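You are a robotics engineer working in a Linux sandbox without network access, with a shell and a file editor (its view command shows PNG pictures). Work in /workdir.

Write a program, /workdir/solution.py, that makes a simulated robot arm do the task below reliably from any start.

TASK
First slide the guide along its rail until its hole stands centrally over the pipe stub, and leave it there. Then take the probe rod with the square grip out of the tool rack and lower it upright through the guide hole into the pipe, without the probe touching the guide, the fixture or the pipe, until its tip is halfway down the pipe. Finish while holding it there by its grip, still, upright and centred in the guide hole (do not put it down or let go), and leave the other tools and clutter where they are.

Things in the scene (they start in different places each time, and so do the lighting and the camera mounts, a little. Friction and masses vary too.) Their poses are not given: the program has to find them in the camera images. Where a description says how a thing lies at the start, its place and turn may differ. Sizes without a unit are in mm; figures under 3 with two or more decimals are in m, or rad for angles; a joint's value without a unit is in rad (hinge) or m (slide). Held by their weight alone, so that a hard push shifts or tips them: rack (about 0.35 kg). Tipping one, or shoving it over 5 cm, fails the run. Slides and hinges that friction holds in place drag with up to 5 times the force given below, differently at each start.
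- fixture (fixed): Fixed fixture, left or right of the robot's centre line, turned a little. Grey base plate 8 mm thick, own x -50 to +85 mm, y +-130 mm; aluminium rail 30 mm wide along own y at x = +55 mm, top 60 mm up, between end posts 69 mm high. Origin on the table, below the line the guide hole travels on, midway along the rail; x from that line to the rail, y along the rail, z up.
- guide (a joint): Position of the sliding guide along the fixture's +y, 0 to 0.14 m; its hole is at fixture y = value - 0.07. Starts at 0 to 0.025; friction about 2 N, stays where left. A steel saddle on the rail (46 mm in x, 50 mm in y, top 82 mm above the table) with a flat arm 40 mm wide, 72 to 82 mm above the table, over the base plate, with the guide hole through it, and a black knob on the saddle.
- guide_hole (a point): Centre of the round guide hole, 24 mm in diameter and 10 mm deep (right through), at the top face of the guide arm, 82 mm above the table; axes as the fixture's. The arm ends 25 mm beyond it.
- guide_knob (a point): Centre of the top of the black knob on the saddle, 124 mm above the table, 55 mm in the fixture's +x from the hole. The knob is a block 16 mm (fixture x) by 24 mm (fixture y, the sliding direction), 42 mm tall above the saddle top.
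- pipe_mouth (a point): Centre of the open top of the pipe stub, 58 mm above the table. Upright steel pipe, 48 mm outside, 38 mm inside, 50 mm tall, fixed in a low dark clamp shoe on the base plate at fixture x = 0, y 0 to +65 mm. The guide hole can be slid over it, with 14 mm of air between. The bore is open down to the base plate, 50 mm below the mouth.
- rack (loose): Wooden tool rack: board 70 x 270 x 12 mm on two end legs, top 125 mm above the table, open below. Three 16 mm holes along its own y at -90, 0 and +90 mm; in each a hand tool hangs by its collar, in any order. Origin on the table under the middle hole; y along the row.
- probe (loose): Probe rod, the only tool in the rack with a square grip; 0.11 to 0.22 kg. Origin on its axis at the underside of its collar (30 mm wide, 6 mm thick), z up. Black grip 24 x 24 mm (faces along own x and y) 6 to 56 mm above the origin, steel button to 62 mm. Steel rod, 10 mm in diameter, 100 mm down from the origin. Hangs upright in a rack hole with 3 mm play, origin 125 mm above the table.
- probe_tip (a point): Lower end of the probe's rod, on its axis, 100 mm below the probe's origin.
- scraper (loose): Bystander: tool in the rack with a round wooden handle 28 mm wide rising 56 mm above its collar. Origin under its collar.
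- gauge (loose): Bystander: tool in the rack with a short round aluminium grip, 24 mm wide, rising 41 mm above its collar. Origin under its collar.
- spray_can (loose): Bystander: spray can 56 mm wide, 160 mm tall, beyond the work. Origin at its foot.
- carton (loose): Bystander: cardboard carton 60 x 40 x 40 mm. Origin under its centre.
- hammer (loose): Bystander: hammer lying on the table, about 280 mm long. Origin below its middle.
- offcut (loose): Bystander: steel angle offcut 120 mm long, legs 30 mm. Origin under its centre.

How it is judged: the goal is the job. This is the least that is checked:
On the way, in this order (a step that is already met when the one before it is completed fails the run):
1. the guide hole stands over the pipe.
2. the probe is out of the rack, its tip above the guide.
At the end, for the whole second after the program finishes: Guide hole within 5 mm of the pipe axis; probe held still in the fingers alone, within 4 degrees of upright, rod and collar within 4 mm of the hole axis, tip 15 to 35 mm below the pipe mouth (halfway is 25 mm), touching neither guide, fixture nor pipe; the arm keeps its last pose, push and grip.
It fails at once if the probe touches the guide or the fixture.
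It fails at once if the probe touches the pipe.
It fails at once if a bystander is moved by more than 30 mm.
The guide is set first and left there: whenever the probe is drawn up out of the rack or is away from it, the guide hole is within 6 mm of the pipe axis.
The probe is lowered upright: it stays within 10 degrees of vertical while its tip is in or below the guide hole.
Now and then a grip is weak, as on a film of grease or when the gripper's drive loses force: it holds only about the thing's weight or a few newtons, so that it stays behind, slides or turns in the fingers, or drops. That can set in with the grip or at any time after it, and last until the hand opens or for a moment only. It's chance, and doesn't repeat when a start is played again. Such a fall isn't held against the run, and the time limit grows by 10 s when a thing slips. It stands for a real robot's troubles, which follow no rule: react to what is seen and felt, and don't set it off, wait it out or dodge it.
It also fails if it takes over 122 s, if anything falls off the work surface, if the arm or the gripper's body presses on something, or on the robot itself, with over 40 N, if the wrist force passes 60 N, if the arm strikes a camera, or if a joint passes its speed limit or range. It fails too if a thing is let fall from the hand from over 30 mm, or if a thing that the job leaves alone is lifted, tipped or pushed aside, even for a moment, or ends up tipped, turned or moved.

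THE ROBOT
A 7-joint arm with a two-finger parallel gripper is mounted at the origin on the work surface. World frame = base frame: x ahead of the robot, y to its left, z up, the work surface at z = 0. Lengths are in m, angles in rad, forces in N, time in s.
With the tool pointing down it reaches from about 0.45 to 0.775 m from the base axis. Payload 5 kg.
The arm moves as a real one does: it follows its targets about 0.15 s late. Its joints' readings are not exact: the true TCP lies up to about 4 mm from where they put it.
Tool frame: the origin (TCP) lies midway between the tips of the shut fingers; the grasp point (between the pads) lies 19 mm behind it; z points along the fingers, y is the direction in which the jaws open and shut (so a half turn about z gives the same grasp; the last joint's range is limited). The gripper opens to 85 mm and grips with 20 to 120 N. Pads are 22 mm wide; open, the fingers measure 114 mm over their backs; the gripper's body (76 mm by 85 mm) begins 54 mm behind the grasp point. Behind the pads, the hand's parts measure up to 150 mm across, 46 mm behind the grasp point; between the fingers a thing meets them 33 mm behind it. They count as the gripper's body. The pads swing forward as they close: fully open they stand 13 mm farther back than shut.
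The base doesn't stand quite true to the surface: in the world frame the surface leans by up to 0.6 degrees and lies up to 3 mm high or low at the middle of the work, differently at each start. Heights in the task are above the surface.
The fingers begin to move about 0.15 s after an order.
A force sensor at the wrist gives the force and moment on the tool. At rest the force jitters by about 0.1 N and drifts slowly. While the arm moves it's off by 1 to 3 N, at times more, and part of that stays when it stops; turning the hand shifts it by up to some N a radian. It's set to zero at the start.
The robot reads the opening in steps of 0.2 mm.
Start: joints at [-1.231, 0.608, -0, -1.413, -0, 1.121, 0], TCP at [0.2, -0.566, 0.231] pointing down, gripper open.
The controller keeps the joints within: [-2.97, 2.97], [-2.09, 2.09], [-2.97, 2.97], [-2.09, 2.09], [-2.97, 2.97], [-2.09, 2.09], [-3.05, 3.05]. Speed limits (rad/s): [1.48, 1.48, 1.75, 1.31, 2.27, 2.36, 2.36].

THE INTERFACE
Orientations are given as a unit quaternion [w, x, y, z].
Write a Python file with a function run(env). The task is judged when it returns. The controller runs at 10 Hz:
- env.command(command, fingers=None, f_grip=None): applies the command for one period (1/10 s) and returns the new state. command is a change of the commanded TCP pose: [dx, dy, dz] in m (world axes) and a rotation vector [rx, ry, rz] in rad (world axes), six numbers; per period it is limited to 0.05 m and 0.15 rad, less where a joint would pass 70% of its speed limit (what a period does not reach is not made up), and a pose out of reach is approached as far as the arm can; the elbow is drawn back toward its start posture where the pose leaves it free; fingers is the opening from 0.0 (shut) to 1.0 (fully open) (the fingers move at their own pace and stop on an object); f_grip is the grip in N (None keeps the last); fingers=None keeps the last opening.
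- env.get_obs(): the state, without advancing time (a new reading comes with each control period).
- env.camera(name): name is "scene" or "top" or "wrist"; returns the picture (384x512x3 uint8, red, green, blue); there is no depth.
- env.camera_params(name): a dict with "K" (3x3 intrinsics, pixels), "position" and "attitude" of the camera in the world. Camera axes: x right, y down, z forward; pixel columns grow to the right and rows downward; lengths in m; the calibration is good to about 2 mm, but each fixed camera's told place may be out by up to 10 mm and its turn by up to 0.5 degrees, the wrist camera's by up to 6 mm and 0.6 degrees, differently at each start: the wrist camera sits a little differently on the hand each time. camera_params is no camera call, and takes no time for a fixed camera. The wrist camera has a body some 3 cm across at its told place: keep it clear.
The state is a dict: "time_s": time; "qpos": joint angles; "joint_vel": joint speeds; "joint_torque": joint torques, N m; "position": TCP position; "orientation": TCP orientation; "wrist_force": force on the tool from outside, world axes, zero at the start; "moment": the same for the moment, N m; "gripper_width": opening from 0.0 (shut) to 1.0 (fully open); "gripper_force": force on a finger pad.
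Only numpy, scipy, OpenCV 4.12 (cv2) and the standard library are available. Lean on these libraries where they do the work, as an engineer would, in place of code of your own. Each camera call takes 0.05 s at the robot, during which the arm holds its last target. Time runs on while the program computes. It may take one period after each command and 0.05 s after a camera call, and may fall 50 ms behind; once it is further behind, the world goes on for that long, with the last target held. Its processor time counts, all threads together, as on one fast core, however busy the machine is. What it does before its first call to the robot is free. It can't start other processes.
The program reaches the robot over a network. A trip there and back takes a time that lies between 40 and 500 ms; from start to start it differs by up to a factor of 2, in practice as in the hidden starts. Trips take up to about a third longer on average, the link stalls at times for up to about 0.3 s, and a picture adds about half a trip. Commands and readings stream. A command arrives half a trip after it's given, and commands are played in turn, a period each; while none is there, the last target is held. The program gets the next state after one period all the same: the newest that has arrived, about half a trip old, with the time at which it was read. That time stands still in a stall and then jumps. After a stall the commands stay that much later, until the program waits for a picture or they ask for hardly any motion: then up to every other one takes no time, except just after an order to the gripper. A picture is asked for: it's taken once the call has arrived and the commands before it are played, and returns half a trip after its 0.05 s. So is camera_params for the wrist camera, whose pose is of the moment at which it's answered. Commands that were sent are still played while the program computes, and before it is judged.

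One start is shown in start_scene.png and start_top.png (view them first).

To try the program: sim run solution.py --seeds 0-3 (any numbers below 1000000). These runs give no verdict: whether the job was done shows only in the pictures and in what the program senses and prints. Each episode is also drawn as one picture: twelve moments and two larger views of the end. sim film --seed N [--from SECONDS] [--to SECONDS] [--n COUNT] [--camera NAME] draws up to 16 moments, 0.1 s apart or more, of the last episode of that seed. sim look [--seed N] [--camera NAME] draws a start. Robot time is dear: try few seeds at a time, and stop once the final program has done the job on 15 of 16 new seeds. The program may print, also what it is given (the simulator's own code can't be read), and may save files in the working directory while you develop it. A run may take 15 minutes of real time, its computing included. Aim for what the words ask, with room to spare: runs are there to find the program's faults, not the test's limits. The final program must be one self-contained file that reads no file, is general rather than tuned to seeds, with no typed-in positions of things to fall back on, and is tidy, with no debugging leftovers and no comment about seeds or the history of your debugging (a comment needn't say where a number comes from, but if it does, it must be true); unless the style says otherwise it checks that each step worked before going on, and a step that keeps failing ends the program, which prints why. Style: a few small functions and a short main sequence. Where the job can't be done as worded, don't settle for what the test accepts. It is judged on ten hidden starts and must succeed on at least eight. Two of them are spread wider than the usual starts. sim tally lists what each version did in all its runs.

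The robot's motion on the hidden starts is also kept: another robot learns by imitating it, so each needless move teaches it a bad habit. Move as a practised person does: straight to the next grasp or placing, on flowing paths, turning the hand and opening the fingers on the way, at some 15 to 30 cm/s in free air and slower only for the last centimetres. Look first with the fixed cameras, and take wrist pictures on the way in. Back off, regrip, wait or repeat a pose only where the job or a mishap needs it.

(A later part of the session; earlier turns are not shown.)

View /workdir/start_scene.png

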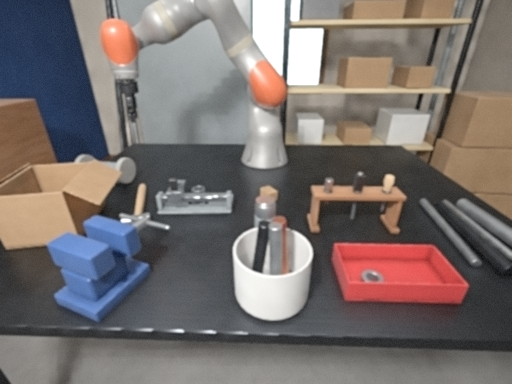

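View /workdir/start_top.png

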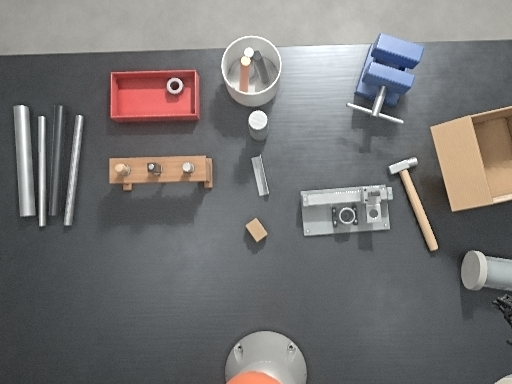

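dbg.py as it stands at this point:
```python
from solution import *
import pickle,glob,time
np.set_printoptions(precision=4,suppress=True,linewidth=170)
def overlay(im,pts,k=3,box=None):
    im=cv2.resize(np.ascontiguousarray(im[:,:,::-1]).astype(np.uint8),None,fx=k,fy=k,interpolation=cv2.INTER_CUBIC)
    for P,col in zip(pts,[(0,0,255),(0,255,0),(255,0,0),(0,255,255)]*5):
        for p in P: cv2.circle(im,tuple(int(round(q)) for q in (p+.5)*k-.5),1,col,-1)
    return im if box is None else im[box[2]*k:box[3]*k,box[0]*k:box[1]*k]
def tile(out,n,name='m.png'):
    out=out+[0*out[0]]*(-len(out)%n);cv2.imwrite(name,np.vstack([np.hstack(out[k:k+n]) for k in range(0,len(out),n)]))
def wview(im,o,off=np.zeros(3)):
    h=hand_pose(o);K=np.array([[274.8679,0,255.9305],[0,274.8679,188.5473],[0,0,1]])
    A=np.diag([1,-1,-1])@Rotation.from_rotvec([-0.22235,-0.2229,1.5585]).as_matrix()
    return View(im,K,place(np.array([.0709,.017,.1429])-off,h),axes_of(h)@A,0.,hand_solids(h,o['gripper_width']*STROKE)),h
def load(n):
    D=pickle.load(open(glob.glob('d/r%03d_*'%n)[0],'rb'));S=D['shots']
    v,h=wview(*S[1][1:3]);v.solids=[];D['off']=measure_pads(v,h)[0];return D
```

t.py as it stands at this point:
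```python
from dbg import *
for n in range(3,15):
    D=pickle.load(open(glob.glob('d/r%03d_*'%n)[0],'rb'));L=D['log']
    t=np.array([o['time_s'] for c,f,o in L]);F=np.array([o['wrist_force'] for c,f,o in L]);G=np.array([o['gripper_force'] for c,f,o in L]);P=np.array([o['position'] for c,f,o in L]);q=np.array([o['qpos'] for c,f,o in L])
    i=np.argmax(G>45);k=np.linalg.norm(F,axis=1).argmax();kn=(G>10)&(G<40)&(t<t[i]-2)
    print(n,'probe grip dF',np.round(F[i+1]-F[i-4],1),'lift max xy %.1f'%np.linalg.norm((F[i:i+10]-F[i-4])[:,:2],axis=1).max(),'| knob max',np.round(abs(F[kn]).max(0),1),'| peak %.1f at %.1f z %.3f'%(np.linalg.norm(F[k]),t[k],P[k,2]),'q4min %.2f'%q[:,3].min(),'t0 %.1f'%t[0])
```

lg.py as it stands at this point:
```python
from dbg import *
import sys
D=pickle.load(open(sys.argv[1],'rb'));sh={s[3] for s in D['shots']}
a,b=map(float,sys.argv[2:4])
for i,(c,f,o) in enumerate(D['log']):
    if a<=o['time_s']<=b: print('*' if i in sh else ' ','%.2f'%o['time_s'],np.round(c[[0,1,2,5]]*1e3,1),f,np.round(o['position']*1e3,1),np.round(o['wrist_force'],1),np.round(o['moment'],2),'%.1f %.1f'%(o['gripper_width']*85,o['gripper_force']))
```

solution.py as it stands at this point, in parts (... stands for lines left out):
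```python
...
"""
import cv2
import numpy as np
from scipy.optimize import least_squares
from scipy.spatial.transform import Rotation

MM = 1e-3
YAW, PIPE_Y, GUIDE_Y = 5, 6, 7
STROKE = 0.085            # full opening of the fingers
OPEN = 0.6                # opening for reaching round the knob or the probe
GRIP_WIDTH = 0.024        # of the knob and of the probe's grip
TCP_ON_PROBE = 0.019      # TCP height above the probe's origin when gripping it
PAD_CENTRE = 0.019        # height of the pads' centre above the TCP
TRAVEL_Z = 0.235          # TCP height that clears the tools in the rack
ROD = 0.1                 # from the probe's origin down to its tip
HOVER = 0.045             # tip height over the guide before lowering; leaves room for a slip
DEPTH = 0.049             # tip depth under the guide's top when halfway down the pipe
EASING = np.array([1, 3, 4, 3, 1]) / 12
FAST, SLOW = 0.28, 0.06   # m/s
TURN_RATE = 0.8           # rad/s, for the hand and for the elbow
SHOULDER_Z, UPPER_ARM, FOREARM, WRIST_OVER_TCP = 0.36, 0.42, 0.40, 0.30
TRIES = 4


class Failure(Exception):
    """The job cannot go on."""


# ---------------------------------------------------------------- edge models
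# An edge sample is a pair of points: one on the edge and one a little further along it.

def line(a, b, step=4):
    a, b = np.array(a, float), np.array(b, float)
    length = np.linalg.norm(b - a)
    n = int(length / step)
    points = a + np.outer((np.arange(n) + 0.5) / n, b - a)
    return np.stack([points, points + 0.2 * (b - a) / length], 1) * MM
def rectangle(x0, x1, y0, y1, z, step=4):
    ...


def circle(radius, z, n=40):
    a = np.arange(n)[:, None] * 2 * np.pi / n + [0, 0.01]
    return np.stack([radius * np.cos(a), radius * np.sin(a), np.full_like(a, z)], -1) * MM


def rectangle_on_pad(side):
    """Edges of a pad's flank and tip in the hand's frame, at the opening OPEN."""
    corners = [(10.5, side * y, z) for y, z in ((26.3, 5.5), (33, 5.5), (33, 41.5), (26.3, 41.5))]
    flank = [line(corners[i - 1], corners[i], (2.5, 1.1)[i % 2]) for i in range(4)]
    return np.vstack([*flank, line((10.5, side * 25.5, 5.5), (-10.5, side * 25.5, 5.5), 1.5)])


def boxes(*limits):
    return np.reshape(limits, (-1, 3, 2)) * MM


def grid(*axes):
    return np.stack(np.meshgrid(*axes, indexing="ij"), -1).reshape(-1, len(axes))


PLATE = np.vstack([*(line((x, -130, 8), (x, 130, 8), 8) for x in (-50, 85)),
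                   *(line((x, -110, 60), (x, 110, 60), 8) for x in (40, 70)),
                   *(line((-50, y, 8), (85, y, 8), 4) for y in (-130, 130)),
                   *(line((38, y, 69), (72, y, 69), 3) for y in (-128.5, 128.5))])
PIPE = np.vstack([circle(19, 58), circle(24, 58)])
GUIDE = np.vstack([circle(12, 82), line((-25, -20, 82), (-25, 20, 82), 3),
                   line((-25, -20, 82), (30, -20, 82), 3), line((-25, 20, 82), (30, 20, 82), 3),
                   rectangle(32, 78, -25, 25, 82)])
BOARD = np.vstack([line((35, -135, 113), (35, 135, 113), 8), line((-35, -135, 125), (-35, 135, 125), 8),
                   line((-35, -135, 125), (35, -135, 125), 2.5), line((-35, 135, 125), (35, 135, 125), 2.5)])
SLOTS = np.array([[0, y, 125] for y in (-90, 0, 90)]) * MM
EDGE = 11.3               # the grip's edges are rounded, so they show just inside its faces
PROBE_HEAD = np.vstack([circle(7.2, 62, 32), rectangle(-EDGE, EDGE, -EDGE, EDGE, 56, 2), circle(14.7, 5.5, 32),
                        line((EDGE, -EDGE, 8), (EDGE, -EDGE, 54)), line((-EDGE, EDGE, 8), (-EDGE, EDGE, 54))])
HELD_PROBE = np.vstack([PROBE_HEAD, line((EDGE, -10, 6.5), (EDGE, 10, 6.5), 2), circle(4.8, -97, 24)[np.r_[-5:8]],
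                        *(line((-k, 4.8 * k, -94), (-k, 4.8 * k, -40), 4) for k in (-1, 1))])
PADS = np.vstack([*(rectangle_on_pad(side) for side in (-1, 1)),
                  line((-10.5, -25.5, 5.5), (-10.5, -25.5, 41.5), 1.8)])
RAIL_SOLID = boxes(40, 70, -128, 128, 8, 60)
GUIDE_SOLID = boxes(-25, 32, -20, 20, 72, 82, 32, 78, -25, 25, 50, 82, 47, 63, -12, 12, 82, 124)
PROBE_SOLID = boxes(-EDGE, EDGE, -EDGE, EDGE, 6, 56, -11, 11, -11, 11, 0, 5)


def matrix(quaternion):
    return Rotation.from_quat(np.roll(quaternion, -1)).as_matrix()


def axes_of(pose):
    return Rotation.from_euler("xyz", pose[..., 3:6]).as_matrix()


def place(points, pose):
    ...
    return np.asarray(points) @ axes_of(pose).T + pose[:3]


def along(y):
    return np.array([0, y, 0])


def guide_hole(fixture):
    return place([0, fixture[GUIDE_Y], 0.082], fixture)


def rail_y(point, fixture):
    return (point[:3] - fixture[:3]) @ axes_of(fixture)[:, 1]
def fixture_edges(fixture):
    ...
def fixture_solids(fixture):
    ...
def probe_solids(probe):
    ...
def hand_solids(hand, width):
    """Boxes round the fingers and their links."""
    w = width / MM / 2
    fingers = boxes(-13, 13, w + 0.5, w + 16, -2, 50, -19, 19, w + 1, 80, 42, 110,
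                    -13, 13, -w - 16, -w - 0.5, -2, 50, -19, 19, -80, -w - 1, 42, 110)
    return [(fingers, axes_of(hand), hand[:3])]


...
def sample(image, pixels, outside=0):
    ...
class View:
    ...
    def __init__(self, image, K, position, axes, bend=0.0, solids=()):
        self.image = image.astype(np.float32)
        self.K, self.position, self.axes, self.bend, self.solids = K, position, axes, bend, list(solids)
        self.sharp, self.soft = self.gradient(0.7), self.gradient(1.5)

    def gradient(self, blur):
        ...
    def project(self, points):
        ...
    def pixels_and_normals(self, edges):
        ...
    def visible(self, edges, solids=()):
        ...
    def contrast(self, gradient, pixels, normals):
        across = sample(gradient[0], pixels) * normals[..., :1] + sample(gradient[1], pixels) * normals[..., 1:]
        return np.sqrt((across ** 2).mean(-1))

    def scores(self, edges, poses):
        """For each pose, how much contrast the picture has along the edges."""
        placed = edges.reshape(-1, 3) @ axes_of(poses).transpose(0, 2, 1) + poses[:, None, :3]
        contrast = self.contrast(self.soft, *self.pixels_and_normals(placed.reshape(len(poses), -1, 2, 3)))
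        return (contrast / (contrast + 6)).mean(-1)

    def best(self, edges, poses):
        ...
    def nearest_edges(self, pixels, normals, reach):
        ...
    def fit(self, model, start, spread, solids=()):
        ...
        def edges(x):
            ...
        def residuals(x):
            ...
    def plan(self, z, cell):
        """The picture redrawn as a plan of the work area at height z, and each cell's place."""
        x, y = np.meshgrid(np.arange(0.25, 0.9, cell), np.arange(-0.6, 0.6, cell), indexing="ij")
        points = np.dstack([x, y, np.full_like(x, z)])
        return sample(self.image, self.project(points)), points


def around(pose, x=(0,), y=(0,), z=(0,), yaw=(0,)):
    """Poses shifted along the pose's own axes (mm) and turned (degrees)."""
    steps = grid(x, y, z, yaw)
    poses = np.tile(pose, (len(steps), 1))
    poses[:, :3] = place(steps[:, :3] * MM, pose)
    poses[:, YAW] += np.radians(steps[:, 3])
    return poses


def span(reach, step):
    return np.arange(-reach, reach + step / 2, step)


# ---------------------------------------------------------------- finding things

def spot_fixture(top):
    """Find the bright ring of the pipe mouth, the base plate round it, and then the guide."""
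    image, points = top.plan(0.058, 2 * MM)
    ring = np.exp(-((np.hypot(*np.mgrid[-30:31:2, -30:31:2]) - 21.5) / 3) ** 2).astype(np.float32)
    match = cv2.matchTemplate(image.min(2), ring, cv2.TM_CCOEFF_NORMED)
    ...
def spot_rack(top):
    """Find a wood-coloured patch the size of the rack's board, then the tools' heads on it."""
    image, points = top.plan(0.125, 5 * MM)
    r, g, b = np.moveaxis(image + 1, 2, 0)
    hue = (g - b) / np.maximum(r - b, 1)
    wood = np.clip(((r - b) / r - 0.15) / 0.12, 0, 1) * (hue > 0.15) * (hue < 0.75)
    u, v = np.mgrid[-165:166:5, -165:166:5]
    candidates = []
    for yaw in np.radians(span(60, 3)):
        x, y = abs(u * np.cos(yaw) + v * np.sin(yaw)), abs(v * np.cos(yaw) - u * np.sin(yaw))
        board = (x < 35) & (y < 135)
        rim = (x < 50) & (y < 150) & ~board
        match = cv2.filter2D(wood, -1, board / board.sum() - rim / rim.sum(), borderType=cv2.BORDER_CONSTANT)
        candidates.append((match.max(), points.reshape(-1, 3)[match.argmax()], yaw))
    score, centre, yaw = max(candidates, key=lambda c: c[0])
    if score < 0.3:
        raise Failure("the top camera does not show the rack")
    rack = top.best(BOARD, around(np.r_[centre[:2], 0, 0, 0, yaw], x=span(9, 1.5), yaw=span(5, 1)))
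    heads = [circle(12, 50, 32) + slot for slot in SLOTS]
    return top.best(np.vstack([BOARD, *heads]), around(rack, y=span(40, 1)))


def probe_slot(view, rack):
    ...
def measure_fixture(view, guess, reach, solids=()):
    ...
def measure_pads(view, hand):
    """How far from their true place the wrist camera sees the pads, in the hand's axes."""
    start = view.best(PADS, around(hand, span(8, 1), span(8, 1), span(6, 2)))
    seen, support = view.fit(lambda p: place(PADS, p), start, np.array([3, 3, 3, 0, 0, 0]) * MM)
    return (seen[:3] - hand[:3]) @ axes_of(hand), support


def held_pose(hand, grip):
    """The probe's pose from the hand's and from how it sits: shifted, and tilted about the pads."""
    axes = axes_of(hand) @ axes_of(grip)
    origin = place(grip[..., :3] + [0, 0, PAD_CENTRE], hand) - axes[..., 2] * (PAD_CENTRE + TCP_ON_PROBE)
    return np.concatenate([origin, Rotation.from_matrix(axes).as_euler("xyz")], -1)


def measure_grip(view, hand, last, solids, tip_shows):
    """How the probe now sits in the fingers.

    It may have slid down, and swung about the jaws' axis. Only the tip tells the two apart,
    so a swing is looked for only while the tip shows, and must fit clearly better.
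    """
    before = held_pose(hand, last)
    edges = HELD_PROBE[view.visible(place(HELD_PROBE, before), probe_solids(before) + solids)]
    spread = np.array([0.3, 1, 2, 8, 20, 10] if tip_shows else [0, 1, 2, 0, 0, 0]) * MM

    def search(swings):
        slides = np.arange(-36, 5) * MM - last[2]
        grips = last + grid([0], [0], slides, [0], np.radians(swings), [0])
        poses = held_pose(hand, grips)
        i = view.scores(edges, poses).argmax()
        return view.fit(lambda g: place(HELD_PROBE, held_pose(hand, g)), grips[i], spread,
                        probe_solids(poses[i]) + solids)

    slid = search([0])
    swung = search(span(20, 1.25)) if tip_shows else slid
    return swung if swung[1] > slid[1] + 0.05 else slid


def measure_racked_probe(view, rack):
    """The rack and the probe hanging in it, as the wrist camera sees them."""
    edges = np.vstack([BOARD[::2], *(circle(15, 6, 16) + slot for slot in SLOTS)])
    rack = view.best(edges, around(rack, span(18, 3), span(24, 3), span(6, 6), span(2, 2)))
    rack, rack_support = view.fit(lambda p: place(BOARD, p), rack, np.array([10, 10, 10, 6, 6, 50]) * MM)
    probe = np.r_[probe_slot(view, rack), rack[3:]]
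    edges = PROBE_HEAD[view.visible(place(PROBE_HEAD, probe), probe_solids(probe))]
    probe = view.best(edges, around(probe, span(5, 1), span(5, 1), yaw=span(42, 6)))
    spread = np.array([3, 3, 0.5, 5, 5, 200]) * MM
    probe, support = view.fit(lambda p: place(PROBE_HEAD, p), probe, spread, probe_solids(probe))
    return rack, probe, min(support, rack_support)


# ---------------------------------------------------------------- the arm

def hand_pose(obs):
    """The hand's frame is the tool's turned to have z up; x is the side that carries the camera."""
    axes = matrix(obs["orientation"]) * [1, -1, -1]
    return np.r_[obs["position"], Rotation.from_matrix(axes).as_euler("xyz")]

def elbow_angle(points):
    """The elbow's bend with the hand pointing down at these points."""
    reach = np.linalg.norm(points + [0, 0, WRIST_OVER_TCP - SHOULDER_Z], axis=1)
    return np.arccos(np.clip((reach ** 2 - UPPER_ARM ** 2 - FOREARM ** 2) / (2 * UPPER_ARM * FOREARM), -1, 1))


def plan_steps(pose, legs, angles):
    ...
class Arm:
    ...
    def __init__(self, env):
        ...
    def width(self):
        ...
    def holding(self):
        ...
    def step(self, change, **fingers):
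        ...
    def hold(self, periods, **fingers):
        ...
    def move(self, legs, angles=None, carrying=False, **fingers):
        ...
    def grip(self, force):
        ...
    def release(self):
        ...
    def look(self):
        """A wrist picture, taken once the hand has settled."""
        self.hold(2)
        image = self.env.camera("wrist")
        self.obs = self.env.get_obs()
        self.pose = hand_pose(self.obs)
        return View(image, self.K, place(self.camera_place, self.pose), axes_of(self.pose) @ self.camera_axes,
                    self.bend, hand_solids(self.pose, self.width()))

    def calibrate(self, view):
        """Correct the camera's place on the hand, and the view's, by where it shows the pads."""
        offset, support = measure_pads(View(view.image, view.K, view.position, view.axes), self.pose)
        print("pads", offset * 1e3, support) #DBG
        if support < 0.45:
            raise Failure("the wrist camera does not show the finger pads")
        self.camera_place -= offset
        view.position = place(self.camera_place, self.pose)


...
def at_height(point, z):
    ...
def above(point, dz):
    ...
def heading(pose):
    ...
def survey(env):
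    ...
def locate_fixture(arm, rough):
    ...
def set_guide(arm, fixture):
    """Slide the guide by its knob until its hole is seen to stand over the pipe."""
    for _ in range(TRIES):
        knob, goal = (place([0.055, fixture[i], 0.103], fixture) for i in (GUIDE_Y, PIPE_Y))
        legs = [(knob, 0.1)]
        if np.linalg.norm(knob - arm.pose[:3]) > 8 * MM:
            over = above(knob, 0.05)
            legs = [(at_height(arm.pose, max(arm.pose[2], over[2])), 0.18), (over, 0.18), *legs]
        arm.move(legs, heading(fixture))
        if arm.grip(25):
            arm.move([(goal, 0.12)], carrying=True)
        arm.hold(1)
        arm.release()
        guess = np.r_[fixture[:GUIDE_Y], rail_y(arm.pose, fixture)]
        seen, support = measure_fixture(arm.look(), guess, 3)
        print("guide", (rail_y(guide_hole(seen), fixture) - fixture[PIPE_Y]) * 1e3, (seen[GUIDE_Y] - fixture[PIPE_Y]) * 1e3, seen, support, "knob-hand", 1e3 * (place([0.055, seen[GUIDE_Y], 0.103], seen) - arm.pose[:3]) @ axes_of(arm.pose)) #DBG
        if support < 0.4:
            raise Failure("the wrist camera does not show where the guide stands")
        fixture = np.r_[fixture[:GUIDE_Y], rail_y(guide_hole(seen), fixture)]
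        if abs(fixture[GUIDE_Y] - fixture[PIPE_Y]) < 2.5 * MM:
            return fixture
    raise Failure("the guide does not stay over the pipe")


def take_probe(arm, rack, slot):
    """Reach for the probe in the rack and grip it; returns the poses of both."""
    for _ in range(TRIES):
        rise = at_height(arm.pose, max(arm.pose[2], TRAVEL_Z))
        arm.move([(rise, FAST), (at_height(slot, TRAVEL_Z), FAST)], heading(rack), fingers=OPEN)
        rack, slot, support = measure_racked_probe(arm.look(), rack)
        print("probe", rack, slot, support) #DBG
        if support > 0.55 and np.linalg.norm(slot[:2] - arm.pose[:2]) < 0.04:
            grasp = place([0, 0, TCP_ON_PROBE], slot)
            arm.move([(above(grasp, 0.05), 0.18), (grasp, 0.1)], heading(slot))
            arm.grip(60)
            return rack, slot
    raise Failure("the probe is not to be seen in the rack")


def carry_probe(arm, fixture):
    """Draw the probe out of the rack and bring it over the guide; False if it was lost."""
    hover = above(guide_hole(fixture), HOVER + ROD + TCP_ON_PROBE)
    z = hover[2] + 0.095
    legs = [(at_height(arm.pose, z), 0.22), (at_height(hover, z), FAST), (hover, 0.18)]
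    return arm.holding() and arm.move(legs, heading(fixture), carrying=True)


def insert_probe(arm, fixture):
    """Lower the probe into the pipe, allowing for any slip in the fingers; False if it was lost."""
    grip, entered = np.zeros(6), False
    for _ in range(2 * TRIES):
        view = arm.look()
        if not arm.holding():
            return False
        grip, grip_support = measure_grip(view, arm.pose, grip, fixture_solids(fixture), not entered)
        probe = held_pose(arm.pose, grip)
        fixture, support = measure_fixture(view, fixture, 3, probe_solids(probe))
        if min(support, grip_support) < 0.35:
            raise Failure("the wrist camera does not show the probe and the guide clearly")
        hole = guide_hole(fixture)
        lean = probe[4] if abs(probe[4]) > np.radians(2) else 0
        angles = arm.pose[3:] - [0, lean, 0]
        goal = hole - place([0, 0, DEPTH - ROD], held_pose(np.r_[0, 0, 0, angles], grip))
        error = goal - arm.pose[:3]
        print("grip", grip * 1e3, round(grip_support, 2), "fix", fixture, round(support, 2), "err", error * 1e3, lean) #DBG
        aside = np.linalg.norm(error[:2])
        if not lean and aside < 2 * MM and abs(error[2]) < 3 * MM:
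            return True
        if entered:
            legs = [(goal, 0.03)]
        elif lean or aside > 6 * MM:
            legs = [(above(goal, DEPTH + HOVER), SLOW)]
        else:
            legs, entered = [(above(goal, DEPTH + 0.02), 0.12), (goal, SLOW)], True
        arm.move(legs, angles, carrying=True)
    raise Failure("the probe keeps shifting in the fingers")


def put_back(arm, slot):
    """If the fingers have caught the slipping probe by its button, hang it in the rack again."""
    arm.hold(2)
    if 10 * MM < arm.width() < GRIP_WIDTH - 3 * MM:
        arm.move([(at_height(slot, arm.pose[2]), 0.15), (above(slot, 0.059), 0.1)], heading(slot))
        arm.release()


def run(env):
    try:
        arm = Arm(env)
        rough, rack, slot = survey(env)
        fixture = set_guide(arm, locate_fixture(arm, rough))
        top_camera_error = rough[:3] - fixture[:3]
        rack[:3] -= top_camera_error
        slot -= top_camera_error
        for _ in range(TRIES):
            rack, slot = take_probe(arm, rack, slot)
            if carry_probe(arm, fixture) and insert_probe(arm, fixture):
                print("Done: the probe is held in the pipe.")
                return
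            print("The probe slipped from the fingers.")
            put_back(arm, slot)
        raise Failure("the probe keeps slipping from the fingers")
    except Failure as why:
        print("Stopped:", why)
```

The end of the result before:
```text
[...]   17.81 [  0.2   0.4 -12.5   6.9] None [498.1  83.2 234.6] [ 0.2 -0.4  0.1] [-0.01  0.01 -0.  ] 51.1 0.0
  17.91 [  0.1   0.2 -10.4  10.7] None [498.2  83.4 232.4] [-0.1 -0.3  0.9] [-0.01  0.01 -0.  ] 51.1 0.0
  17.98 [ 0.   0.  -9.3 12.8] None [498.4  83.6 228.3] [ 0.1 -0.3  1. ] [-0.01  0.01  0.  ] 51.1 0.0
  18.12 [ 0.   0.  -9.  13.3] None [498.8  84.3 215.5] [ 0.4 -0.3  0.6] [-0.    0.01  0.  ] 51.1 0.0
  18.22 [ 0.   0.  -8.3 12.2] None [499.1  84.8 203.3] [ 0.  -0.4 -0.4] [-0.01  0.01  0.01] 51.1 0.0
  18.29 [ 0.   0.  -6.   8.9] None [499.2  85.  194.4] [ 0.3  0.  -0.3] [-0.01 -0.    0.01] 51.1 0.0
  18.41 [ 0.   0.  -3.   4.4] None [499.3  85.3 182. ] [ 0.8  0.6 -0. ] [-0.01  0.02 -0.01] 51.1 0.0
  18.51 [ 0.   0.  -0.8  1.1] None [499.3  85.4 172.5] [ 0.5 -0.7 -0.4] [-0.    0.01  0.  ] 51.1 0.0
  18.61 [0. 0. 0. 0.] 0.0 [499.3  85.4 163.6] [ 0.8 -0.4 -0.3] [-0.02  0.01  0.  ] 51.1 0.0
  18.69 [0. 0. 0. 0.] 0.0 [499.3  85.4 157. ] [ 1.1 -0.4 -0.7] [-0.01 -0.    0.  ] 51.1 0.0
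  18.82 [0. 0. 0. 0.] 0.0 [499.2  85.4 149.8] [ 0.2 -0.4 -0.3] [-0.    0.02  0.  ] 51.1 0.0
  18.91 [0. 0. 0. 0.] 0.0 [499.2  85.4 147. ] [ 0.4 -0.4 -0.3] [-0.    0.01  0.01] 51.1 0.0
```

```bash
cd /workdir; cat > t.py <<'E'
from dbg import *
for n in range(1,15):
    D=pickle.load(open(glob.glob('d/r%03d_*'%n)[0],'rb'));L=D['log'];C=np.cumsum([c[:3] for c,f,o in L],0)+D['shots'][0][2]['position']
    print(n,[ '%.3f/%.1f'%(abs(s[2]['joint_vel']).max(),1e3*np.linalg.norm(s[2]['position']-C[s[3]-1])) for s in D['shots'][1:]])
E
python3 t.py
```

```text
1 ['0.022/0.0', '0.005/0.0', '0.005/0.0']
2 ['0.025/0.0', '0.004/0.0', '0.004/0.0', '0.003/0.0', '0.003/0.0']
3 ['0.023/0.1', '0.006/0.0', '0.007/0.1', '0.012/0.1', '0.005/0.1']
4 ['0.028/0.0', '0.009/0.0', '0.013/0.1', '0.013/0.1', '0.007/0.1']
5 ['0.026/0.0', '0.007/0.0', '0.022/0.1', '0.013/0.1', '0.008/0.1']
6 ['0.022/0.0', '0.007/0.0', '0.002/0.0', '0.003/0.1', '0.002/0.1']
7 ['0.014/0.0', '0.003/0.0', '0.002/0.0', '0.002/0.0', '0.002/0.1']
8 ['0.031/5.8', '0.010/5.8', '0.006/5.8', '0.016/5.7', '0.007/5.7']
9 ['0.008/0.0', '0.001/0.0', '0.003/0.0', '0.004/0.1', '0.004/0.1']
10 ['0.025/0.0', '0.007/0.0', '0.008/0.0', '0.015/0.0', '0.007/0.1']
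11 ['0.019/0.0', '0.008/0.0', '0.007/0.0', '0.010/0.0', '0.005/0.1']
12 ['0.024/0.0', '0.007/0.0', '0.009/0.0', '0.010/0.1', '0.006/0.1', '0.006/0.1']
13 ['0.020/0.0', '0.006/0.0', '0.009/0.0', '0.003/0.0', '0.005/0.1', '0.002/0.1']
14 ['0.010/0.0', '0.003/0.0', '0.004/0.0', '0.003/0.0', '0.006/0.1', '0.003/0.1']
```

```bash
cd /workdir; cp solution.py solution_dbg.py; python3 - <<'E'
s=open('solution.py').read()
s=''.join(l for l in s.splitlines(True) if '#DBG' not in l)
def sub(a,b,new):
    global s
    i=s.index(a);j=s.index(b,i);s=s[:i]+new+s[j:]
def rep(a,b):
    global s
    assert a in s,a
    s=s.replace(a,b)
sub('MM = 1e-3','class Failure','''MM = 1e-3
YAW, PIPE_Y, GUIDE_Y = 5, 6, 7
STROKE = 0.085            # full opening of the fingers
OPEN = 0.6                # opening for reaching round the knob or the probe
GRIP_WIDTH = 0.024        # of the knob and of the probe's grip
PAD_CENTRE = 0.019        # height of the pads' centre above the TCP
TCP_ON_PROBE = 0.019      # TCP height above the probe's origin when gripping it
ROD = 0.1                 # from the probe's origin down to its tip
TRAVEL_Z = 0.235          # TCP height at which the empty hand clears the tools in the rack
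CARRY = 0.14              # tip height over the guide at which even a slipped probe clears them
HOVER = 0.045             # tip height over the guide for the last look before lowering
DEPTH = 0.049             # tip depth under the guide's top when halfway down the pipe
FAST, BRISK, NEAR, SLOW = 0.28, 0.2, 0.11, 0.06                           # m/s
TURN_RATE = 0.8                                                           # rad/s, hand and elbow
EASING = np.array([1, 3, 4, 3, 1]) / 12                                   # smooths successive steps
SHOULDER_Z, UPPER_ARM, FOREARM, WRIST_OVER_TCP = 0.36, 0.42, 0.40, 0.30   # the arm's build
TRIES = 4


''')
rep('''# An edge sample is a pair of points: one on the edge and one a little further along it.
''','''# Written in mm. An edge sample is a pair of points: one on the edge, one a little further along.
''')
sub('def rectangle_on_pad','def grid','''def pad(side):
    """Edges of a pad's flank and tip in the hand's frame, at the opening OPEN."""
    corners = [(10.5, side * y, z) for y, z in ((26.3, 5.5), (33, 5.5), (33, 41.5), (26.3, 41.5))]
    flank = [line(corners[i - 1], corners[i], (2.5, 1.1)[i % 2]) for i in range(4)]
    return np.vstack([*flank, line((10.5, side * 25.5, 5.5), (-10.5, side * 25.5, 5.5), 1.5)])


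def boxes(*limits):
    """Solid boxes, each given as (x0, x1, y0, y1, z0, z1)."""
    return np.reshape(limits, (-1, 3, 2)) * MM


''')
sub('def grid','PLATE =','')
sub('BOARD =','def matrix','''BOARD = np.vstack([line((35, -135, 113), (35, 135, 113), 8), line((-35, -135, 125), (-35, 135, 125), 8),
                   *(line((-35, y, 125), (35, y, 125), 2.5) for y in (-135, 135))])
SLOTS = np.array([[0, y, 125] for y in (-90, 0, 90)]) * MM
EDGE = 11.3               # the grip's edges are rounded, so they show just inside its faces
PROBE_HEAD = np.vstack([circle(7.2, 62, 32), rectangle(-EDGE, EDGE, -EDGE, EDGE, 56, 2),
                        circle(14.7, 5.5, 32), *(line((k, -k, 8), (k, -k, 54)) for k in (EDGE, -EDGE))])
HELD_PROBE = np.vstack([PROBE_HEAD, line((EDGE, -10, 6.5), (EDGE, 10, 6.5), 2),
                        circle(4.8, -97, 24)[np.r_[-5:8]],
                        *(line((-k, 4.8 * k, -94), (-k, 4.8 * k, -40)) for k in (-1, 1))])
PADS = np.vstack([pad(-1), pad(1), line((-10.5, -25.5, 5.5), (-10.5, -25.5, 41.5), 1.8)])
RAIL_SOLID = boxes((40, 70, -128, 128, 8, 60))
GUIDE_SOLID = boxes((-25, 32, -20, 20, 72, 82), (32, 78, -25, 25, 50, 82), (47, 63, -12, 12, 82, 124))
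PROBE_SOLID = boxes((-EDGE, EDGE, -EDGE, EDGE, 6, 56), (-11, 11, -11, 11, 0, 5))


# ---------------------------------------------------------------- poses

''')
rep('''boxes(-13, 13, w + 0.5, w + 16, -2, 50, -19, 19, w + 1, 80, 42, 110,
                    -13, 13, -w - 16, -w - 0.5, -2, 50, -19, 19, -80, -w - 1, 42, 110)''','''boxes((-13, 13, w + 0.5, w + 16, -2, 50), (-19, 19, w + 1, 80, 42, 110),
                    (-13, 13, -w - 16, -w - 0.5, -2, 50), (-19, 19, -80, -w - 1, 42, 110))''')
i=s.index('def around');j=s.index('# ---------------------------------------------------------------- finding')
blk=s[i:j];s=s[:i]+s[j:]
i=s.index('def held_pose');j=s.index('def measure_grip');hp=s[i:j];s=s[:i]+s[j:]
rep('def guide_hole','''def grid(*axes):
    return np.stack(np.meshgrid(*axes, indexing="ij"), -1).reshape(-1, len(axes))


'''+blk+hp+'def guide_hole')
i=s.index('def measure_racked_probe');j=s.index('# ---------------------------------------------------------------- the arm');mr=s[i:j];s=s[:i]+s[j:]
rep('def measure_grip',mr+'def measure_grip')
rep('''        across = sample(gradient[0], pixels) * normals[..., :1] + sample(gradient[1], pixels) * normals[..., 1:]
''','''        across = sum(sample(gradient[i], pixels) * normals[..., i, None] for i in (0, 1))
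''')
rep('''        contrast = self.contrast(self.soft, *self.pixels_and_normals(placed.reshape(len(poses), -1, 2, 3)))
''','''        pixels, normals = self.pixels_and_normals(placed.reshape(len(poses), -1, 2, 3))
        contrast = self.contrast(self.soft, pixels, normals)
''')
rep('''        match = cv2.filter2D(wood, -1, board / board.sum() - rim / rim.sum(), borderType=cv2.BORDER_CONSTANT)
''','''        template = board / board.sum() - rim / rim.sum()
        match = cv2.filter2D(wood, -1, template, borderType=cv2.BORDER_CONSTANT)
''')
rep('''        self.K, self.position, self.axes, self.bend, self.solids = K, position, axes, bend, list(solids)
''','''        self.K, self.position, self.axes, self.bend = K, position, axes, bend
        self.solids = list(solids)
''')
rep('''    return np.arccos(np.clip((reach ** 2 - UPPER_ARM ** 2 - FOREARM ** 2) / (2 * UPPER_ARM * FOREARM), -1, 1))
''','''    cosine = (reach ** 2 - UPPER_ARM ** 2 - FOREARM ** 2) / (2 * UPPER_ARM * FOREARM)
    return np.arccos(np.clip(cosine, -1, 1))
''')
sub('''        self.hold(2)
        image =''','    def calibrate','''        for _ in range(TRIES):
            self.hold(2)
            image = self.env.camera("wrist")
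            self.obs = self.env.get_obs()
            if abs(self.obs["joint_vel"]).max() < 0.08:
                break
        self.pose = hand_pose(self.obs)
        position, axes = place(self.camera_place, self.pose), axes_of(self.pose) @ self.camera_axes
        return View(image, self.K, position, axes, self.bend, hand_solids(self.pose, self.width()))

''')
rep("(knob, 0.1)]","(knob, NEAR)]");rep("0.18), (over, 0.18)","BRISK), (over, BRISK)");rep("(goal, 0.12)]","(goal, NEAR)]")
rep("(above(grasp, 0.05), 0.18), (grasp, 0.1)","(above(grasp, 0.05), BRISK), (grasp, NEAR)");rep("arm.grip(60)","arm.grip(50)")
rep('''returns the poses of both."""
    for _ in range(TRIES):''','''returns the poses of both."""
    for _ in range(2):''')
s=s[:s.index('def carry_probe')]+'''def carry_probe(arm, fixture):
    """Draw the probe out of the rack and bring it over the guide; False if it was lost."""
    high, hover = (above(guide_hole(fixture), tip + ROD + TCP_ON_PROBE) for tip in (CARRY, HOVER))
    legs = [(at_height(arm.pose, high[2]), BRISK), (high, FAST), (hover, BRISK)]
    return arm.holding() and arm.move(legs, heading(fixture), carrying=True)


def insert_probe(arm, fixture):
    """Lower the probe into the pipe, allowing for any slip in the fingers; False if it was lost."""
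    grip, entered = np.zeros(6), False
    for _ in range(2 * TRIES):
        view = arm.look()
        if not arm.holding():
            return False
        grip, grip_support = measure_grip(view, arm.pose, grip, fixture_solids(fixture), not entered)
        probe = held_pose(arm.pose, grip)
        fixture, support = measure_fixture(view, fixture, 3, probe_solids(probe))
        if min(support, grip_support) < 0.35:
            raise Failure("the wrist camera does not show the probe and the guide clearly")
        lean = probe[4] if abs(probe[4]) > np.radians(2) else 0
        angles = arm.pose[3:] - [0, lean, 0]
        goal = guide_hole(fixture) - place([0, 0, DEPTH - ROD], held_pose(np.r_[0, 0, 0, angles], grip))
        aside, too_high = np.linalg.norm(arm.pose[:2] - goal[:2]), arm.pose[2] - goal[2]
        if entered and not lean and aside < 2 * MM and abs(too_high) < 3 * MM:
            print(f"Done. As seen: hole {abs(fixture[GUIDE_Y] - fixture[PIPE_Y]) / MM:.1f} mm off the pipe, "
                  f"rod {aside / MM:.1f} mm off centre, tip {25 - too_high / MM:.1f} mm down the pipe, "
                  f"tilt {np.degrees(np.hypot(*probe[3:5])):.1f} degrees, slip {-grip[2] / MM:.1f} mm.")
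            return True
        if entered:
            legs = [(goal, SLOW / 2)]
        elif lean or aside > 6 * MM:
            legs = [(above(goal, DEPTH + HOVER), SLOW)]
        else:
            legs, entered = [(above(goal, DEPTH + 0.02), NEAR), (goal, SLOW)], True
        arm.move(legs, angles, carrying=True)
    raise Failure("the probe keeps shifting in the fingers")


def put_back(arm, slot):
    """If the fingers have caught the slipping probe by its button, hang it in the rack again."""
    arm.hold(2)
    if 10 * MM < arm.width() < GRIP_WIDTH - 3 * MM:
        arm.move([(at_height(slot, arm.pose[2]), NEAR), (above(slot, 0.059), NEAR)], heading(slot))
        arm.release()


def run(env):
    try:
        arm = Arm(env)
        rough, rack, slot = survey(env)
        fixture = set_guide(arm, locate_fixture(arm, rough))
        top_camera_error = rough[:3] - fixture[:3]
        rack[:3] -= top_camera_error
        slot -= top_camera_error
        for _ in range(TRIES):
            rack, slot = take_probe(arm, rack, slot)
            if carry_probe(arm, fixture) and insert_probe(arm, fixture):
                return
            print("The probe slipped from the fingers.")
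            put_back(arm, slot)
        raise Failure("the probe keeps slipping from the fingers")
    except Failure as why:
        print("Stopped:", why)
'''
rep('''        if abs(fixture[GUIDE_Y] - fixture[PIPE_Y]) < 2.5 * MM:
            return fixture
''','''        if abs(fixture[GUIDE_Y] - fixture[PIPE_Y]) < 2.5 * MM:
            return fixture
        print("The guide is not yet over the pipe.")
''')
open('solution.py','w').write(s)
E
awk 'length>110' solution.py; wc -l solution.py; python3 -c "import solution"
sed -i 's/force<50/force<45/; s/\.0395/.036/' inj.py; (cat solution.py wrap.py; echo "MODE='button'"; cat inj.py) > dev_button.py; sim run dev_button.py --seeds 14; python3 lg.py d/r015* 14 22 | cut -c1-120
```

```text
621 solution.py
seed 14: ran (26.8 s, 1.01 s of it while the program computed)
  peaks (forces smoothed over 0.04 s; joint_speed as a share of its limit): {'wrist_N': 10.55, 'joint_speed': 0.34}
  printed:
    The probe slipped from the fingers.
    Done. As seen: hole 1.5 mm off the pipe, rod 0.5 mm off centre, tip 25.0 mm down the pipe, tilt 0.4 degrees, slip 0.5 mm.
    d/r015_4259.pkl supports [[0.93], [0.93], [0.83], [0.72], [0.88, 0.74], [0.86, 0.8], [0.65, 0.63, 0.87], [0.66, 0.81]]
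seed 14 drawn, picture: /workdir/pics/film_19_14.png
1 run
  14.06 [0.  0.  8.3 0. ] None [608.1 194.4 145.9] [ 0.2  0.4 -0.3] [-0.01 -0.    0.  ] 25.9 0.0
  14.16 [0. 0. 6. 0.] None [608.1 194.4 147.5] [ 0.3  0.  -0.6] [-0.01 -0.   -0.  ] 25.9 0.0
  14.25 [0. 0. 3. 0.] None [608.  194.4 150.8] [ 0.5  0.3 -0.7] [-0.02  0.   -0.01] 25.9 0.0
  14.36 [0.  0.  0.8 0. ] None [608.1 194.4 157.5] [ 0.1  0.2 -0.6] [-0.02  0.   -0.  ] 25.9 0.0
  14.46 [0. 0. 0. 0.] 0.0 [608.1 194.4 165.2] [-0.5  0.  -0.1] [-0.02  0.01  0.  ] 25.9 0.0
  14.56 [0. 0. 0. 0.] 0.0 [608.2 194.4 172.5] [-0.3 -0.1 -0.3] [-0.01 -0.01 -0.  ] 25.9 0.0
  14.64 [0.  0.  1.6 0. ] None [608.2 194.4 176.9] [-0.1 -0.4  0.3] [-0.01 -0.   -0.02] 25.9 0.0
  14.75 [0.  0.  6.5 0. ] None [608.2 194.4 180.2] [ 0.  -0.1  0.3] [-0.01  0.01 -0.  ] 25.9 0.0
  14.86 [ 0.  0. 13.  0.] None [608.1 194.4 181.3] [ 0.1  0.1 -0.2] [-0.01 -0.    0.  ] 25.5 0.0
  14.96 [ 0.   0.  17.9  0. ] None [608.1 194.4 181.6] [-0.4 -1.   2.8] [-0.21  0.05  0.  ] 11.7 19.9
  15.05 [ 0.   0.  17.9  0. ] None [608.1 194.3 182.1] [ 0.  -0.3 -2.1] [-0. -0. -0.] 8.1 58.6
  15.15 [ 0.  0. 13.  0.] None [608.  194.3 184.7] [ 0.6 -0.1 -2.6] [-0.01 -0.01  0.  ] 8.1 58.6
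  15.26 [0.  0.  6.5 0. ] None [608.  194.3 192.8] [ 0.   0.3 -2.8] [-0.02 -0.   -0.  ] 8.1 58.6
  15.36 [0.  0.  1.6 0. ] None [608.1 194.4 206. ] [-0.1  0.3 -2.9] [-0.02  0.01 -0.01] 8.1 58.6
  15.46 [0. 0. 0. 0.] None [608.2 194.4 222.7] [-0.   0.  -1.6] [-0.02  0.01  0.  ] 8.1 58.6
  15.55 [0. 0. 0. 0.] None [608.3 194.4 237.4] [ 0.1 -0.7 -1.1] [-0.01 -0.   -0.01] 8.1 58.7
  15.66 [-0.   0.  -2.1  1.7] 0.6 [608.3 194.4 250.3] [-0.   0.6 -0.6] [-0.02  0.01 -0.01] 8.1 58.7
  15.76 [-0.   0.  -6.2  5. ] 0.6 [608.2 194.4 256.6] [-0.1  0.6 -1.2] [-0.01 -0.   -0.01] 8.1 58.7
  15.84 [-0.   0.  -8.3  6.6] 0.6 [608.2 194.4 258.8] [-0.2  0.3 -1.5] [-0.02 -0.    0.01] 8.1 58.6
  15.96 [-0.   0.  -6.2  5. ] 0.6 [608.1 194.4 259.6] [-0.2  0.2 -1.8] [-0.02 -0.    0.01] 8.1 58.6
  16.06 [-0.   0.  -2.1  1.7] 0.6 [608.1 194.4 259. ] [-0.3  0.3 -1.5] [-0.03  0.    0.01] 8.1 58.6
  16.15 [0. 0. 0. 0.] None [608.2 194.4 256.4] [-0.1  0.1  0.7] [-0.   -0.01 -0.01] 20.2 0.0
  16.26 [0. 0. 0. 0.] None [608.1 194.4 250. ] [-0.5  0.   0.2] [-0.01  0.01 -0.  ] 36.3 0.0
* 17.07 [ 0.  -0.  -1.6  0. ] None [608.1 194.4 235. ] [0.  0.2 0. ] [-0.01 -0.   -0.  ] 51.1 0.0
  17.17 [ 0.  -0.1 -6.2  0. ] None [608.1 194.4 235. ] [0.  0.1 0.1] [-0.01 -0.   -0.01] 51.1 0.0
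  17.25 [  0.1  -0.2 -11.8   0.3] None [608.1 194.4 235. ] [0.1 0.1 0.1] [-0.01  0.    0.  ] 51.1 0.0
  17.37 [  0.1  -0.2 -14.6   1.1] None [608.1 194.4 235. ] [0.2 0.3 0.4] [-0.   -0.01 -0.  ] 51.1 0.0
  17.47 [  0.   -0.1 -13.4   2.3] None [608.1 194.4 234.1] [0.1 0.3 0.8] [-0.01  0.01 -0.  ] 51.1 0.0
  17.57 [  0.   -0.  -11.2   3.3] None [608.2 194.3 230.5] [ 0.  -0.3  0.8] [-0.02  0.    0.01] 51.1 0.0
  17.67 [  0.   -0.  -10.4   3.7] None [608.3 194.2 223.4] [-0.1  0.1  1.1] [-0.01  0.01  0.  ] 51.1 0.0
  17.77 [ 0.   0.  -9.4  3.4] None [608.4 194.1 211.8] [-0.3  1.   0.1] [-0.01  0.01 -0.01] 51.1 0.0
  17.87 [ 0.   0.  -6.8  2.5] None [608.4 193.9 198.5] [-0.6 -0.  -0. ] [-0.02  0.   -0.01] 51.1 0.0
  17.97 [ 0.   0.  -3.4  1.2] None [608.3 193.9 186. ] [ 0.4  0.2 -0.7] [-0.01  0.    0.  ] 51.1 0.0
  18.05 [ 0.   0.  -0.9  0.3] None [608.3 193.8 177. ] [ 0.7 -0.2  0.1] [-0.02 -0.01 -0.  ] 51.1 0.0
  18.16 [0. 0. 0. 0.] 0.0 [608.4 193.8 166. ] [ 0.5  0.3 -0.1] [-0.01 -0.   -0.  ] 51.1 0.0
  18.27 [0. 0. 0. 0.] 0.0 [608.3 193.8 156.5] [-0.2 -0.  -0.6] [0.   0.01 0.01] 51.1 0.0
  18.37 [0. 0. 0. 0.] 0.0 [608.3 193.7 150.3] [-0.1 -0.1 -0.8] [-0.01  0.    0.  ] 51.1 0.0
  18.47 [0. 0. 0. 0.] 0.0 [608.3 193.7 146.9] [ 0.4 -0.2 -0.6] [-0.  0. -0.] 51.1 0.0
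  18.55 [0. 0. 0. 0.] 0.0 [608.3 193.8 145.8] [ 0.3  0.1 -0.3] [-0.   -0.   -0.01] 51.1 0.0
  18.64 [0. 0. 0. 0.] 0.0 [608.3 193.8 145.4] [ 0.2  0.2 -0.3] [-0.02  0.   -0.  ] 41.6 0.0
  18.76 [0. 0. 0. 0.] 0.0 [608.3 193.8 145.3] [0.4 0.7 0.4] [ 0.01 -0.   -0.01] 24.0 0.2
  18.87 [0. 0. 0. 0.] 0.0 [608.4 193.8 145.4] [-0.3 -0.   3.1] [-0.07  0.11 -0.02] 23.3 48.9
  18.97 [0. 0. 0. 0.] 0.0 [608.4 193.8 145.4] [-0.1 -0.2  3. ] [-0.08  0.1  -0.01] 23.3 48.9
  19.05 [0.  0.  1.6 0. ] None [608.4 193.8 145.4] [-0.2  0.   3. ] [-0.08  0.09 -0.  ] 23.3 48.9
  19.17 [0.  0.  6.5 0. ] None [608.4 193.8 145.4] [-0.2 -0.   3.2] [-0.09  0.1  -0.02] 23.3 48.9
  19.26 [ 0.   0.  12.9  0. ] None [608.4 193.8 145.4] [-0.2 -0.1  3.1] [-0.09  0.09 -0.  ] 23.3 48.9
  19.36 [ 0.   0.  17.8  0. ] None [608.4 193.8 145.4] [-0.1 -0.1  3. ] [-0.08  0.1  -0.01] 23.3 48.9
  19.47 [ 0.   0.  19.4  0. ] None [608.2 193.7 145.8] [ 0.1 -0.  -2.2] [-0.   -0.01 -0.  ] 23.3 48.9
  19.56 [ 0.   0.  19.4  0. ] None [608.2 193.7 148.3] [-0.   0.  -2.6] [-0.01 -0.   -0.  ] 23.3 49.0
  19.67 [ 0.   0.  19.4  0. ] None [608.2 193.7 156.4] [ 0.1  0.3 -3.2] [-0.01 -0.   -0.  ] 23.3 49.0
  19.75 [ 0.   0.  19.4  0. ] None [608.2 193.7 167. ] [ 0.2  0.2 -3.1] [-0.01 -0.01  0.01] 23.3 49.0
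  19.84 [ 0.   0.  19.4  0. ] None [608.3 193.8 182.1] [-0.2  0.3 -2.6] [-0.02 -0.01  0.  ] 23.3 49.0
  19.97 [ 0.   0.  19.4  0. ] None [608.5 193.8 205.4] [-0.2 -0.3 -1.5] [-0. -0. -0.] 23.3 49.0
  20.06 [-0.5 -2.  17.9  1.8] None [608.5 193.8 223.1] [ 0.2  1.  -2.1] [-0.01 -0.01  0.  ] 23.3 49.0
  20.16 [-2.2 -8.3 13.3  7.3] None [608.5 193.8 242.4] [ 0.3 -0.  -1.6] [-0.01 -0.01  0.01] 23.3 49.0
  20.27 [ -4.5 -16.9   7.   14.8] None [608.5 193.8 263.5] [ 0.6 -0.2 -2.3] [-0.01  0.   -0.01] 23.3 49.1
  20.36 [ -6.3 -23.6   2.   20.7] None [608.5 193.8 281.3] [ 0.3  0.1 -1.9] [-0.01  0.   -0.01] 23.3 49.1
  20.46 [ -6.9 -26.1   0.1  22.9] None [608.4 193.2 300.3] [ 0.2  0.8 -1.9] [ 0.01 -0.01 -0.  ] 23.3 49.1
  20.57 [ -7.  -26.3   0.   23.1] None [607.3 189.4 318.4] [ 0.9  1.4 -1.5] [ 0.08 -0.03 -0.  ] 23.3 49.1
  20.66 [ -7.  -26.3   0.   23.1] None [604.9 180.5 329.7] [ 1.3  1.6 -0.8] [ 0.08 -0.03 -0.01] 23.3 43.5
  20.76 [ -7.  -26.3   0.   23.1] None [600.7 163.8 336.9] [ 0.1  1.3 -1.2] [ 0.07 -0.02 -0.01] 23.3 42.0
  20.87 [ -7.  -26.3   0.   23.1] None [594.3 139.3 340. ] [ 0.8  0.9 -1.4] [ 0.02 -0.   -0.  ] 23.3 41.9
  20.96 [ -6.4 -24.3  -1.4  21.4] None [588.3 116.1 340.7] [ 0.8  0.4 -2.6] [-0.01 -0.    0.01] 23.3 41.9
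  21.07 [ -4.8 -18.2  -5.9  16. ] None [580.8  87.9 341. ] [ 0.3  0.5 -1.6] [-0.01 -0.01 -0.01] 23.3 41.9
  21.17 [ -2.6  -9.7 -12.2   8.5] None [573.9  61.6 341. ] [-0.8 -0.1 -2.5] [-0.02 -0.   -0.  ] 23.3 41.9
  21.26 [ -0.8  -2.9 -17.3   2.6] None [567.5  37.6 341. ] [-0.7  0.2 -2.3] [-0.01  0.    0.  ] 23.3 41.9
  21.36 [ -0.1  -0.2 -19.2   0.2] None [560.7  11.9 340.6] [-0.1 -0.1 -1.4] [-0.04  0.01 -0.01] 23.3 41.9
  21.47 [  0.    0.  -17.8   0. ] None [554.1 -12.8 337.8] [-0.3 -0.9 -1.1] [-0.09  0.02  0.  ] 23.3 41.9
  21.56 [  0.    0.  -12.9   0. ] None [549.9 -28.2 331.4] [-0.3 -1.4 -1.6] [-0.1   0.03 -0.02] 23.3 41.9
  21.66 [ 0.   0.  -6.5  0. ] None [547.3 -38.1 319.2] [-0.2 -1.2 -1.2] [-0.1   0.03 -0.01] 23.3 41.9
  21.75 [ 0.   0.  -1.6  0. ] None [546.2 -41.9 304.3] [ 0.4  0.3 -1. ] [-0.05  0.    0.  ] 23.3 41.9
  21.87 [0. 0. 0. 0.] None [545.7 -43.3 283.2] [ 0.4 -0.2 -2.6] [-0.02 -0.01 -0.01] 23.3 41.9
  21.97 [0. 0. 0. 0.] None [545.5 -43.6 267.1] [ 0.   0.4 -2.7] [-0.01 -0.   -0.01] 23.3 41.9
```

```bash
cd /workdir; sed -i 's/if 10 \* MM < arm.width() < GRIP_WIDTH - 3 \* MM:/if 3 * MM < arm.width() < GRIP_WIDTH - 3 * MM:/' solution.py;  (cat solution.py wrap.py; echo "MODE='button'"; cat inj.py) > dev_button.py; sim run dev_button.py --seeds 14; python3 lg.py d/r016* 15 18.6 | cut -c1-120
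```

```text
seed 14: ran (27.85 s, 0.78 s of it while the program computed)
  peaks (forces smoothed over 0.04 s; joint_speed as a share of its limit): {'wrist_N': 10.31, 'joint_speed': 0.34}
  printed:
    The probe slipped from the fingers.
    Done. As seen: hole 0.7 mm off the pipe, rod 0.6 mm off centre, tip 25.0 mm down the pipe, tilt 0.2 degrees, slip 1.9 mm.
    d/r016_4259.pkl supports [[0.93], [0.92], [0.83], [0.73], [0.87, 0.73], [0.87, 0.81], [0.6, 0.63, 0.86], [0.65, 0.86]]
seed 14 drawn, picture: /workdir/pics/film_20_14.png
1 run
  15.07 [0.  0.  1.6 0. ] None [608.  194.3 206. ] [ 0.4 -0.2 -2.4] [-0.02 -0.01 -0.  ] 8.1 58.6
  15.18 [0. 0. 0. 0.] None [608.2 194.4 224. ] [-0.2 -0.3 -1.3] [-0.01 -0.    0.  ] 8.1 58.6
  15.28 [0. 0. 0. 0.] None [608.3 194.4 239.8] [-0.2  0.3 -0.9] [-0.01  0.01 -0.  ] 8.1 58.7
  15.38 [-0.   0.  -0.9  0. ] None [608.3 194.4 251. ] [ 0.1 -0.2 -0.8] [-0.01  0.    0.  ] 8.1 58.7
  15.47 [-0.   0.  -3.5  0. ] None [608.2 194.4 256.9] [-0.  -0.  -0.9] [-0.02  0.01 -0.01] 8.1 58.7
  15.57 [-0.   0.  -7.1  0. ] None [608.1 194.4 258.9] [ 0.1 -0.1 -1.4] [-0.02  0.    0.01] 8.1 58.7
  15.68 [-0.   0.  -9.7  0. ] None [608.1 194.3 259.5] [ 0.1 -0.  -1.9] [-0.02 -0.    0.  ] 8.1 58.6
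  15.78 [ -0.    0.  -10.6   0. ] None [608.1 194.4 259.3] [-0.1 -0.1 -1.6] [-0.01  0.01 -0.01] 8.1 58.6
  15.86 [  0.    0.  -10.6   0. ] None [608.1 194.4 258. ] [ 0.1  0.2 -1.5] [-0.  0.  0.] 8.1 58.7
  15.97 [  0.    0.  -10.6   0. ] None [608.1 194.4 253.1] [-0.2  0.5 -1.3] [-0.01 -0.   -0.  ] 8.1 58.7
  16.07 [ 0.   0.  -9.7  0. ] None [608.1 194.4 246.4] [-0.3  0.1 -1.1] [-0.01 -0.01  0.  ] 8.1 58.7
  16.17 [ 0.   0.  -7.1  0. ] None [608.1 194.4 237.1] [ 0.1 -0.1 -1.6] [-0.01 -0.01 -0.  ] 8.1 58.7
  16.27 [ 0.   0.  -3.5  0. ] None [608.1 194.4 226.8] [-0.4  0.5 -2. ] [-0.02  0.   -0.  ] 8.1 58.6
  16.37 [ 0.   0.  -0.9  0. ] None [608.1 194.4 216.3] [ 0.1  0.6 -1.8] [-0.01 -0.   -0.  ] 8.1 58.6
  16.46 [0. 0. 0. 0.] 0.6 [608.1 194.4 206.9] [ 0.1 -0.2 -1.9] [-0.01  0.   -0.01] 8.1 58.6
  16.57 [0. 0. 0. 0.] 0.6 [608.1 194.4 196.4] [ 0.   0.5 -2.5] [-0.01 -0.01 -0.01] 8.1 58.6
  16.68 [0.  0.  2.1 0.8] 0.6 [608.  194.3 190.2] [ 0.4  0.2 -2.7] [-0.01  0.01 -0.02] 8.1 58.6
  16.77 [-0.   0.   8.2  3.3] 0.6 [608.  194.3 187. ] [ 0.1  0.1 -1.9] [-0.01 -0.    0.  ] 8.1 58.6
  16.85 [-0.   0.  14.4  5.8] 0.6 [608.  194.3 186. ] [ 0.  -0.1 -1.7] [-0.01  0.   -0.  ] 8.1 58.6
  16.98 [-0.   0.  14.4  5.8] 0.6 [608.1 194.4 185.7] [0.1 0.1 0.1] [-0.    0.01 -0.  ] 22.7 0.0
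  17.07 [-0.   0.   8.2  3.3] 0.6 [608.1 194.4 186.5] [ 0.3  0.1 -0.6] [-0. -0.  0.] 37.6 0.0
  17.18 [-0.   0.   2.1  0.8] 0.6 [608.  194.4 190.5] [ 0.2  0.3 -0.5] [-0.01 -0.    0.  ] 50.7 0.0
  17.26 [0. 0. 0. 0.] None [608.  194.4 197.4] [-0.3  0.4 -1.2] [-0.01  0.01  0.01] 51.1 0.0
  17.38 [0. 0. 0. 0.] None [608.1 194.4 212.1] [-0.1  0.4 -0.1] [-0.    0.01  0.  ] 51.1 0.0
* 18.16 [-0.   0.  -1.5  0. ] None [608.1 194.4 235. ] [-0.1  0.1 -0.2] [-0.02 -0.02 -0.  ] 51.1 0.0
  18.27 [-0.1  0.2 -6.2  0. ] None [608.1 194.4 235. ] [-0.   0.2 -0.3] [-0.01  0.01 -0.01] 51.1 0.0
  18.37 [ -0.2   0.3 -11.7   0.6] None [608.1 194.4 235. ] [-0.1  0.  -0.4] [-0.02  0.    0.  ] 51.1 0.0
  18.47 [ -0.2   0.3 -14.4   2.4] None [608.1 194.4 235. ] [ 0.  -0.  -0.1] [-0.01  0.    0.  ] 51.1 0.0
  18.55 [ -0.1   0.2 -13.3   5. ] None [608.1 194.4 234.4] [ 0.   0.2 -0.3] [-0.02  0.01 -0.  ] 51.1 0.0
```

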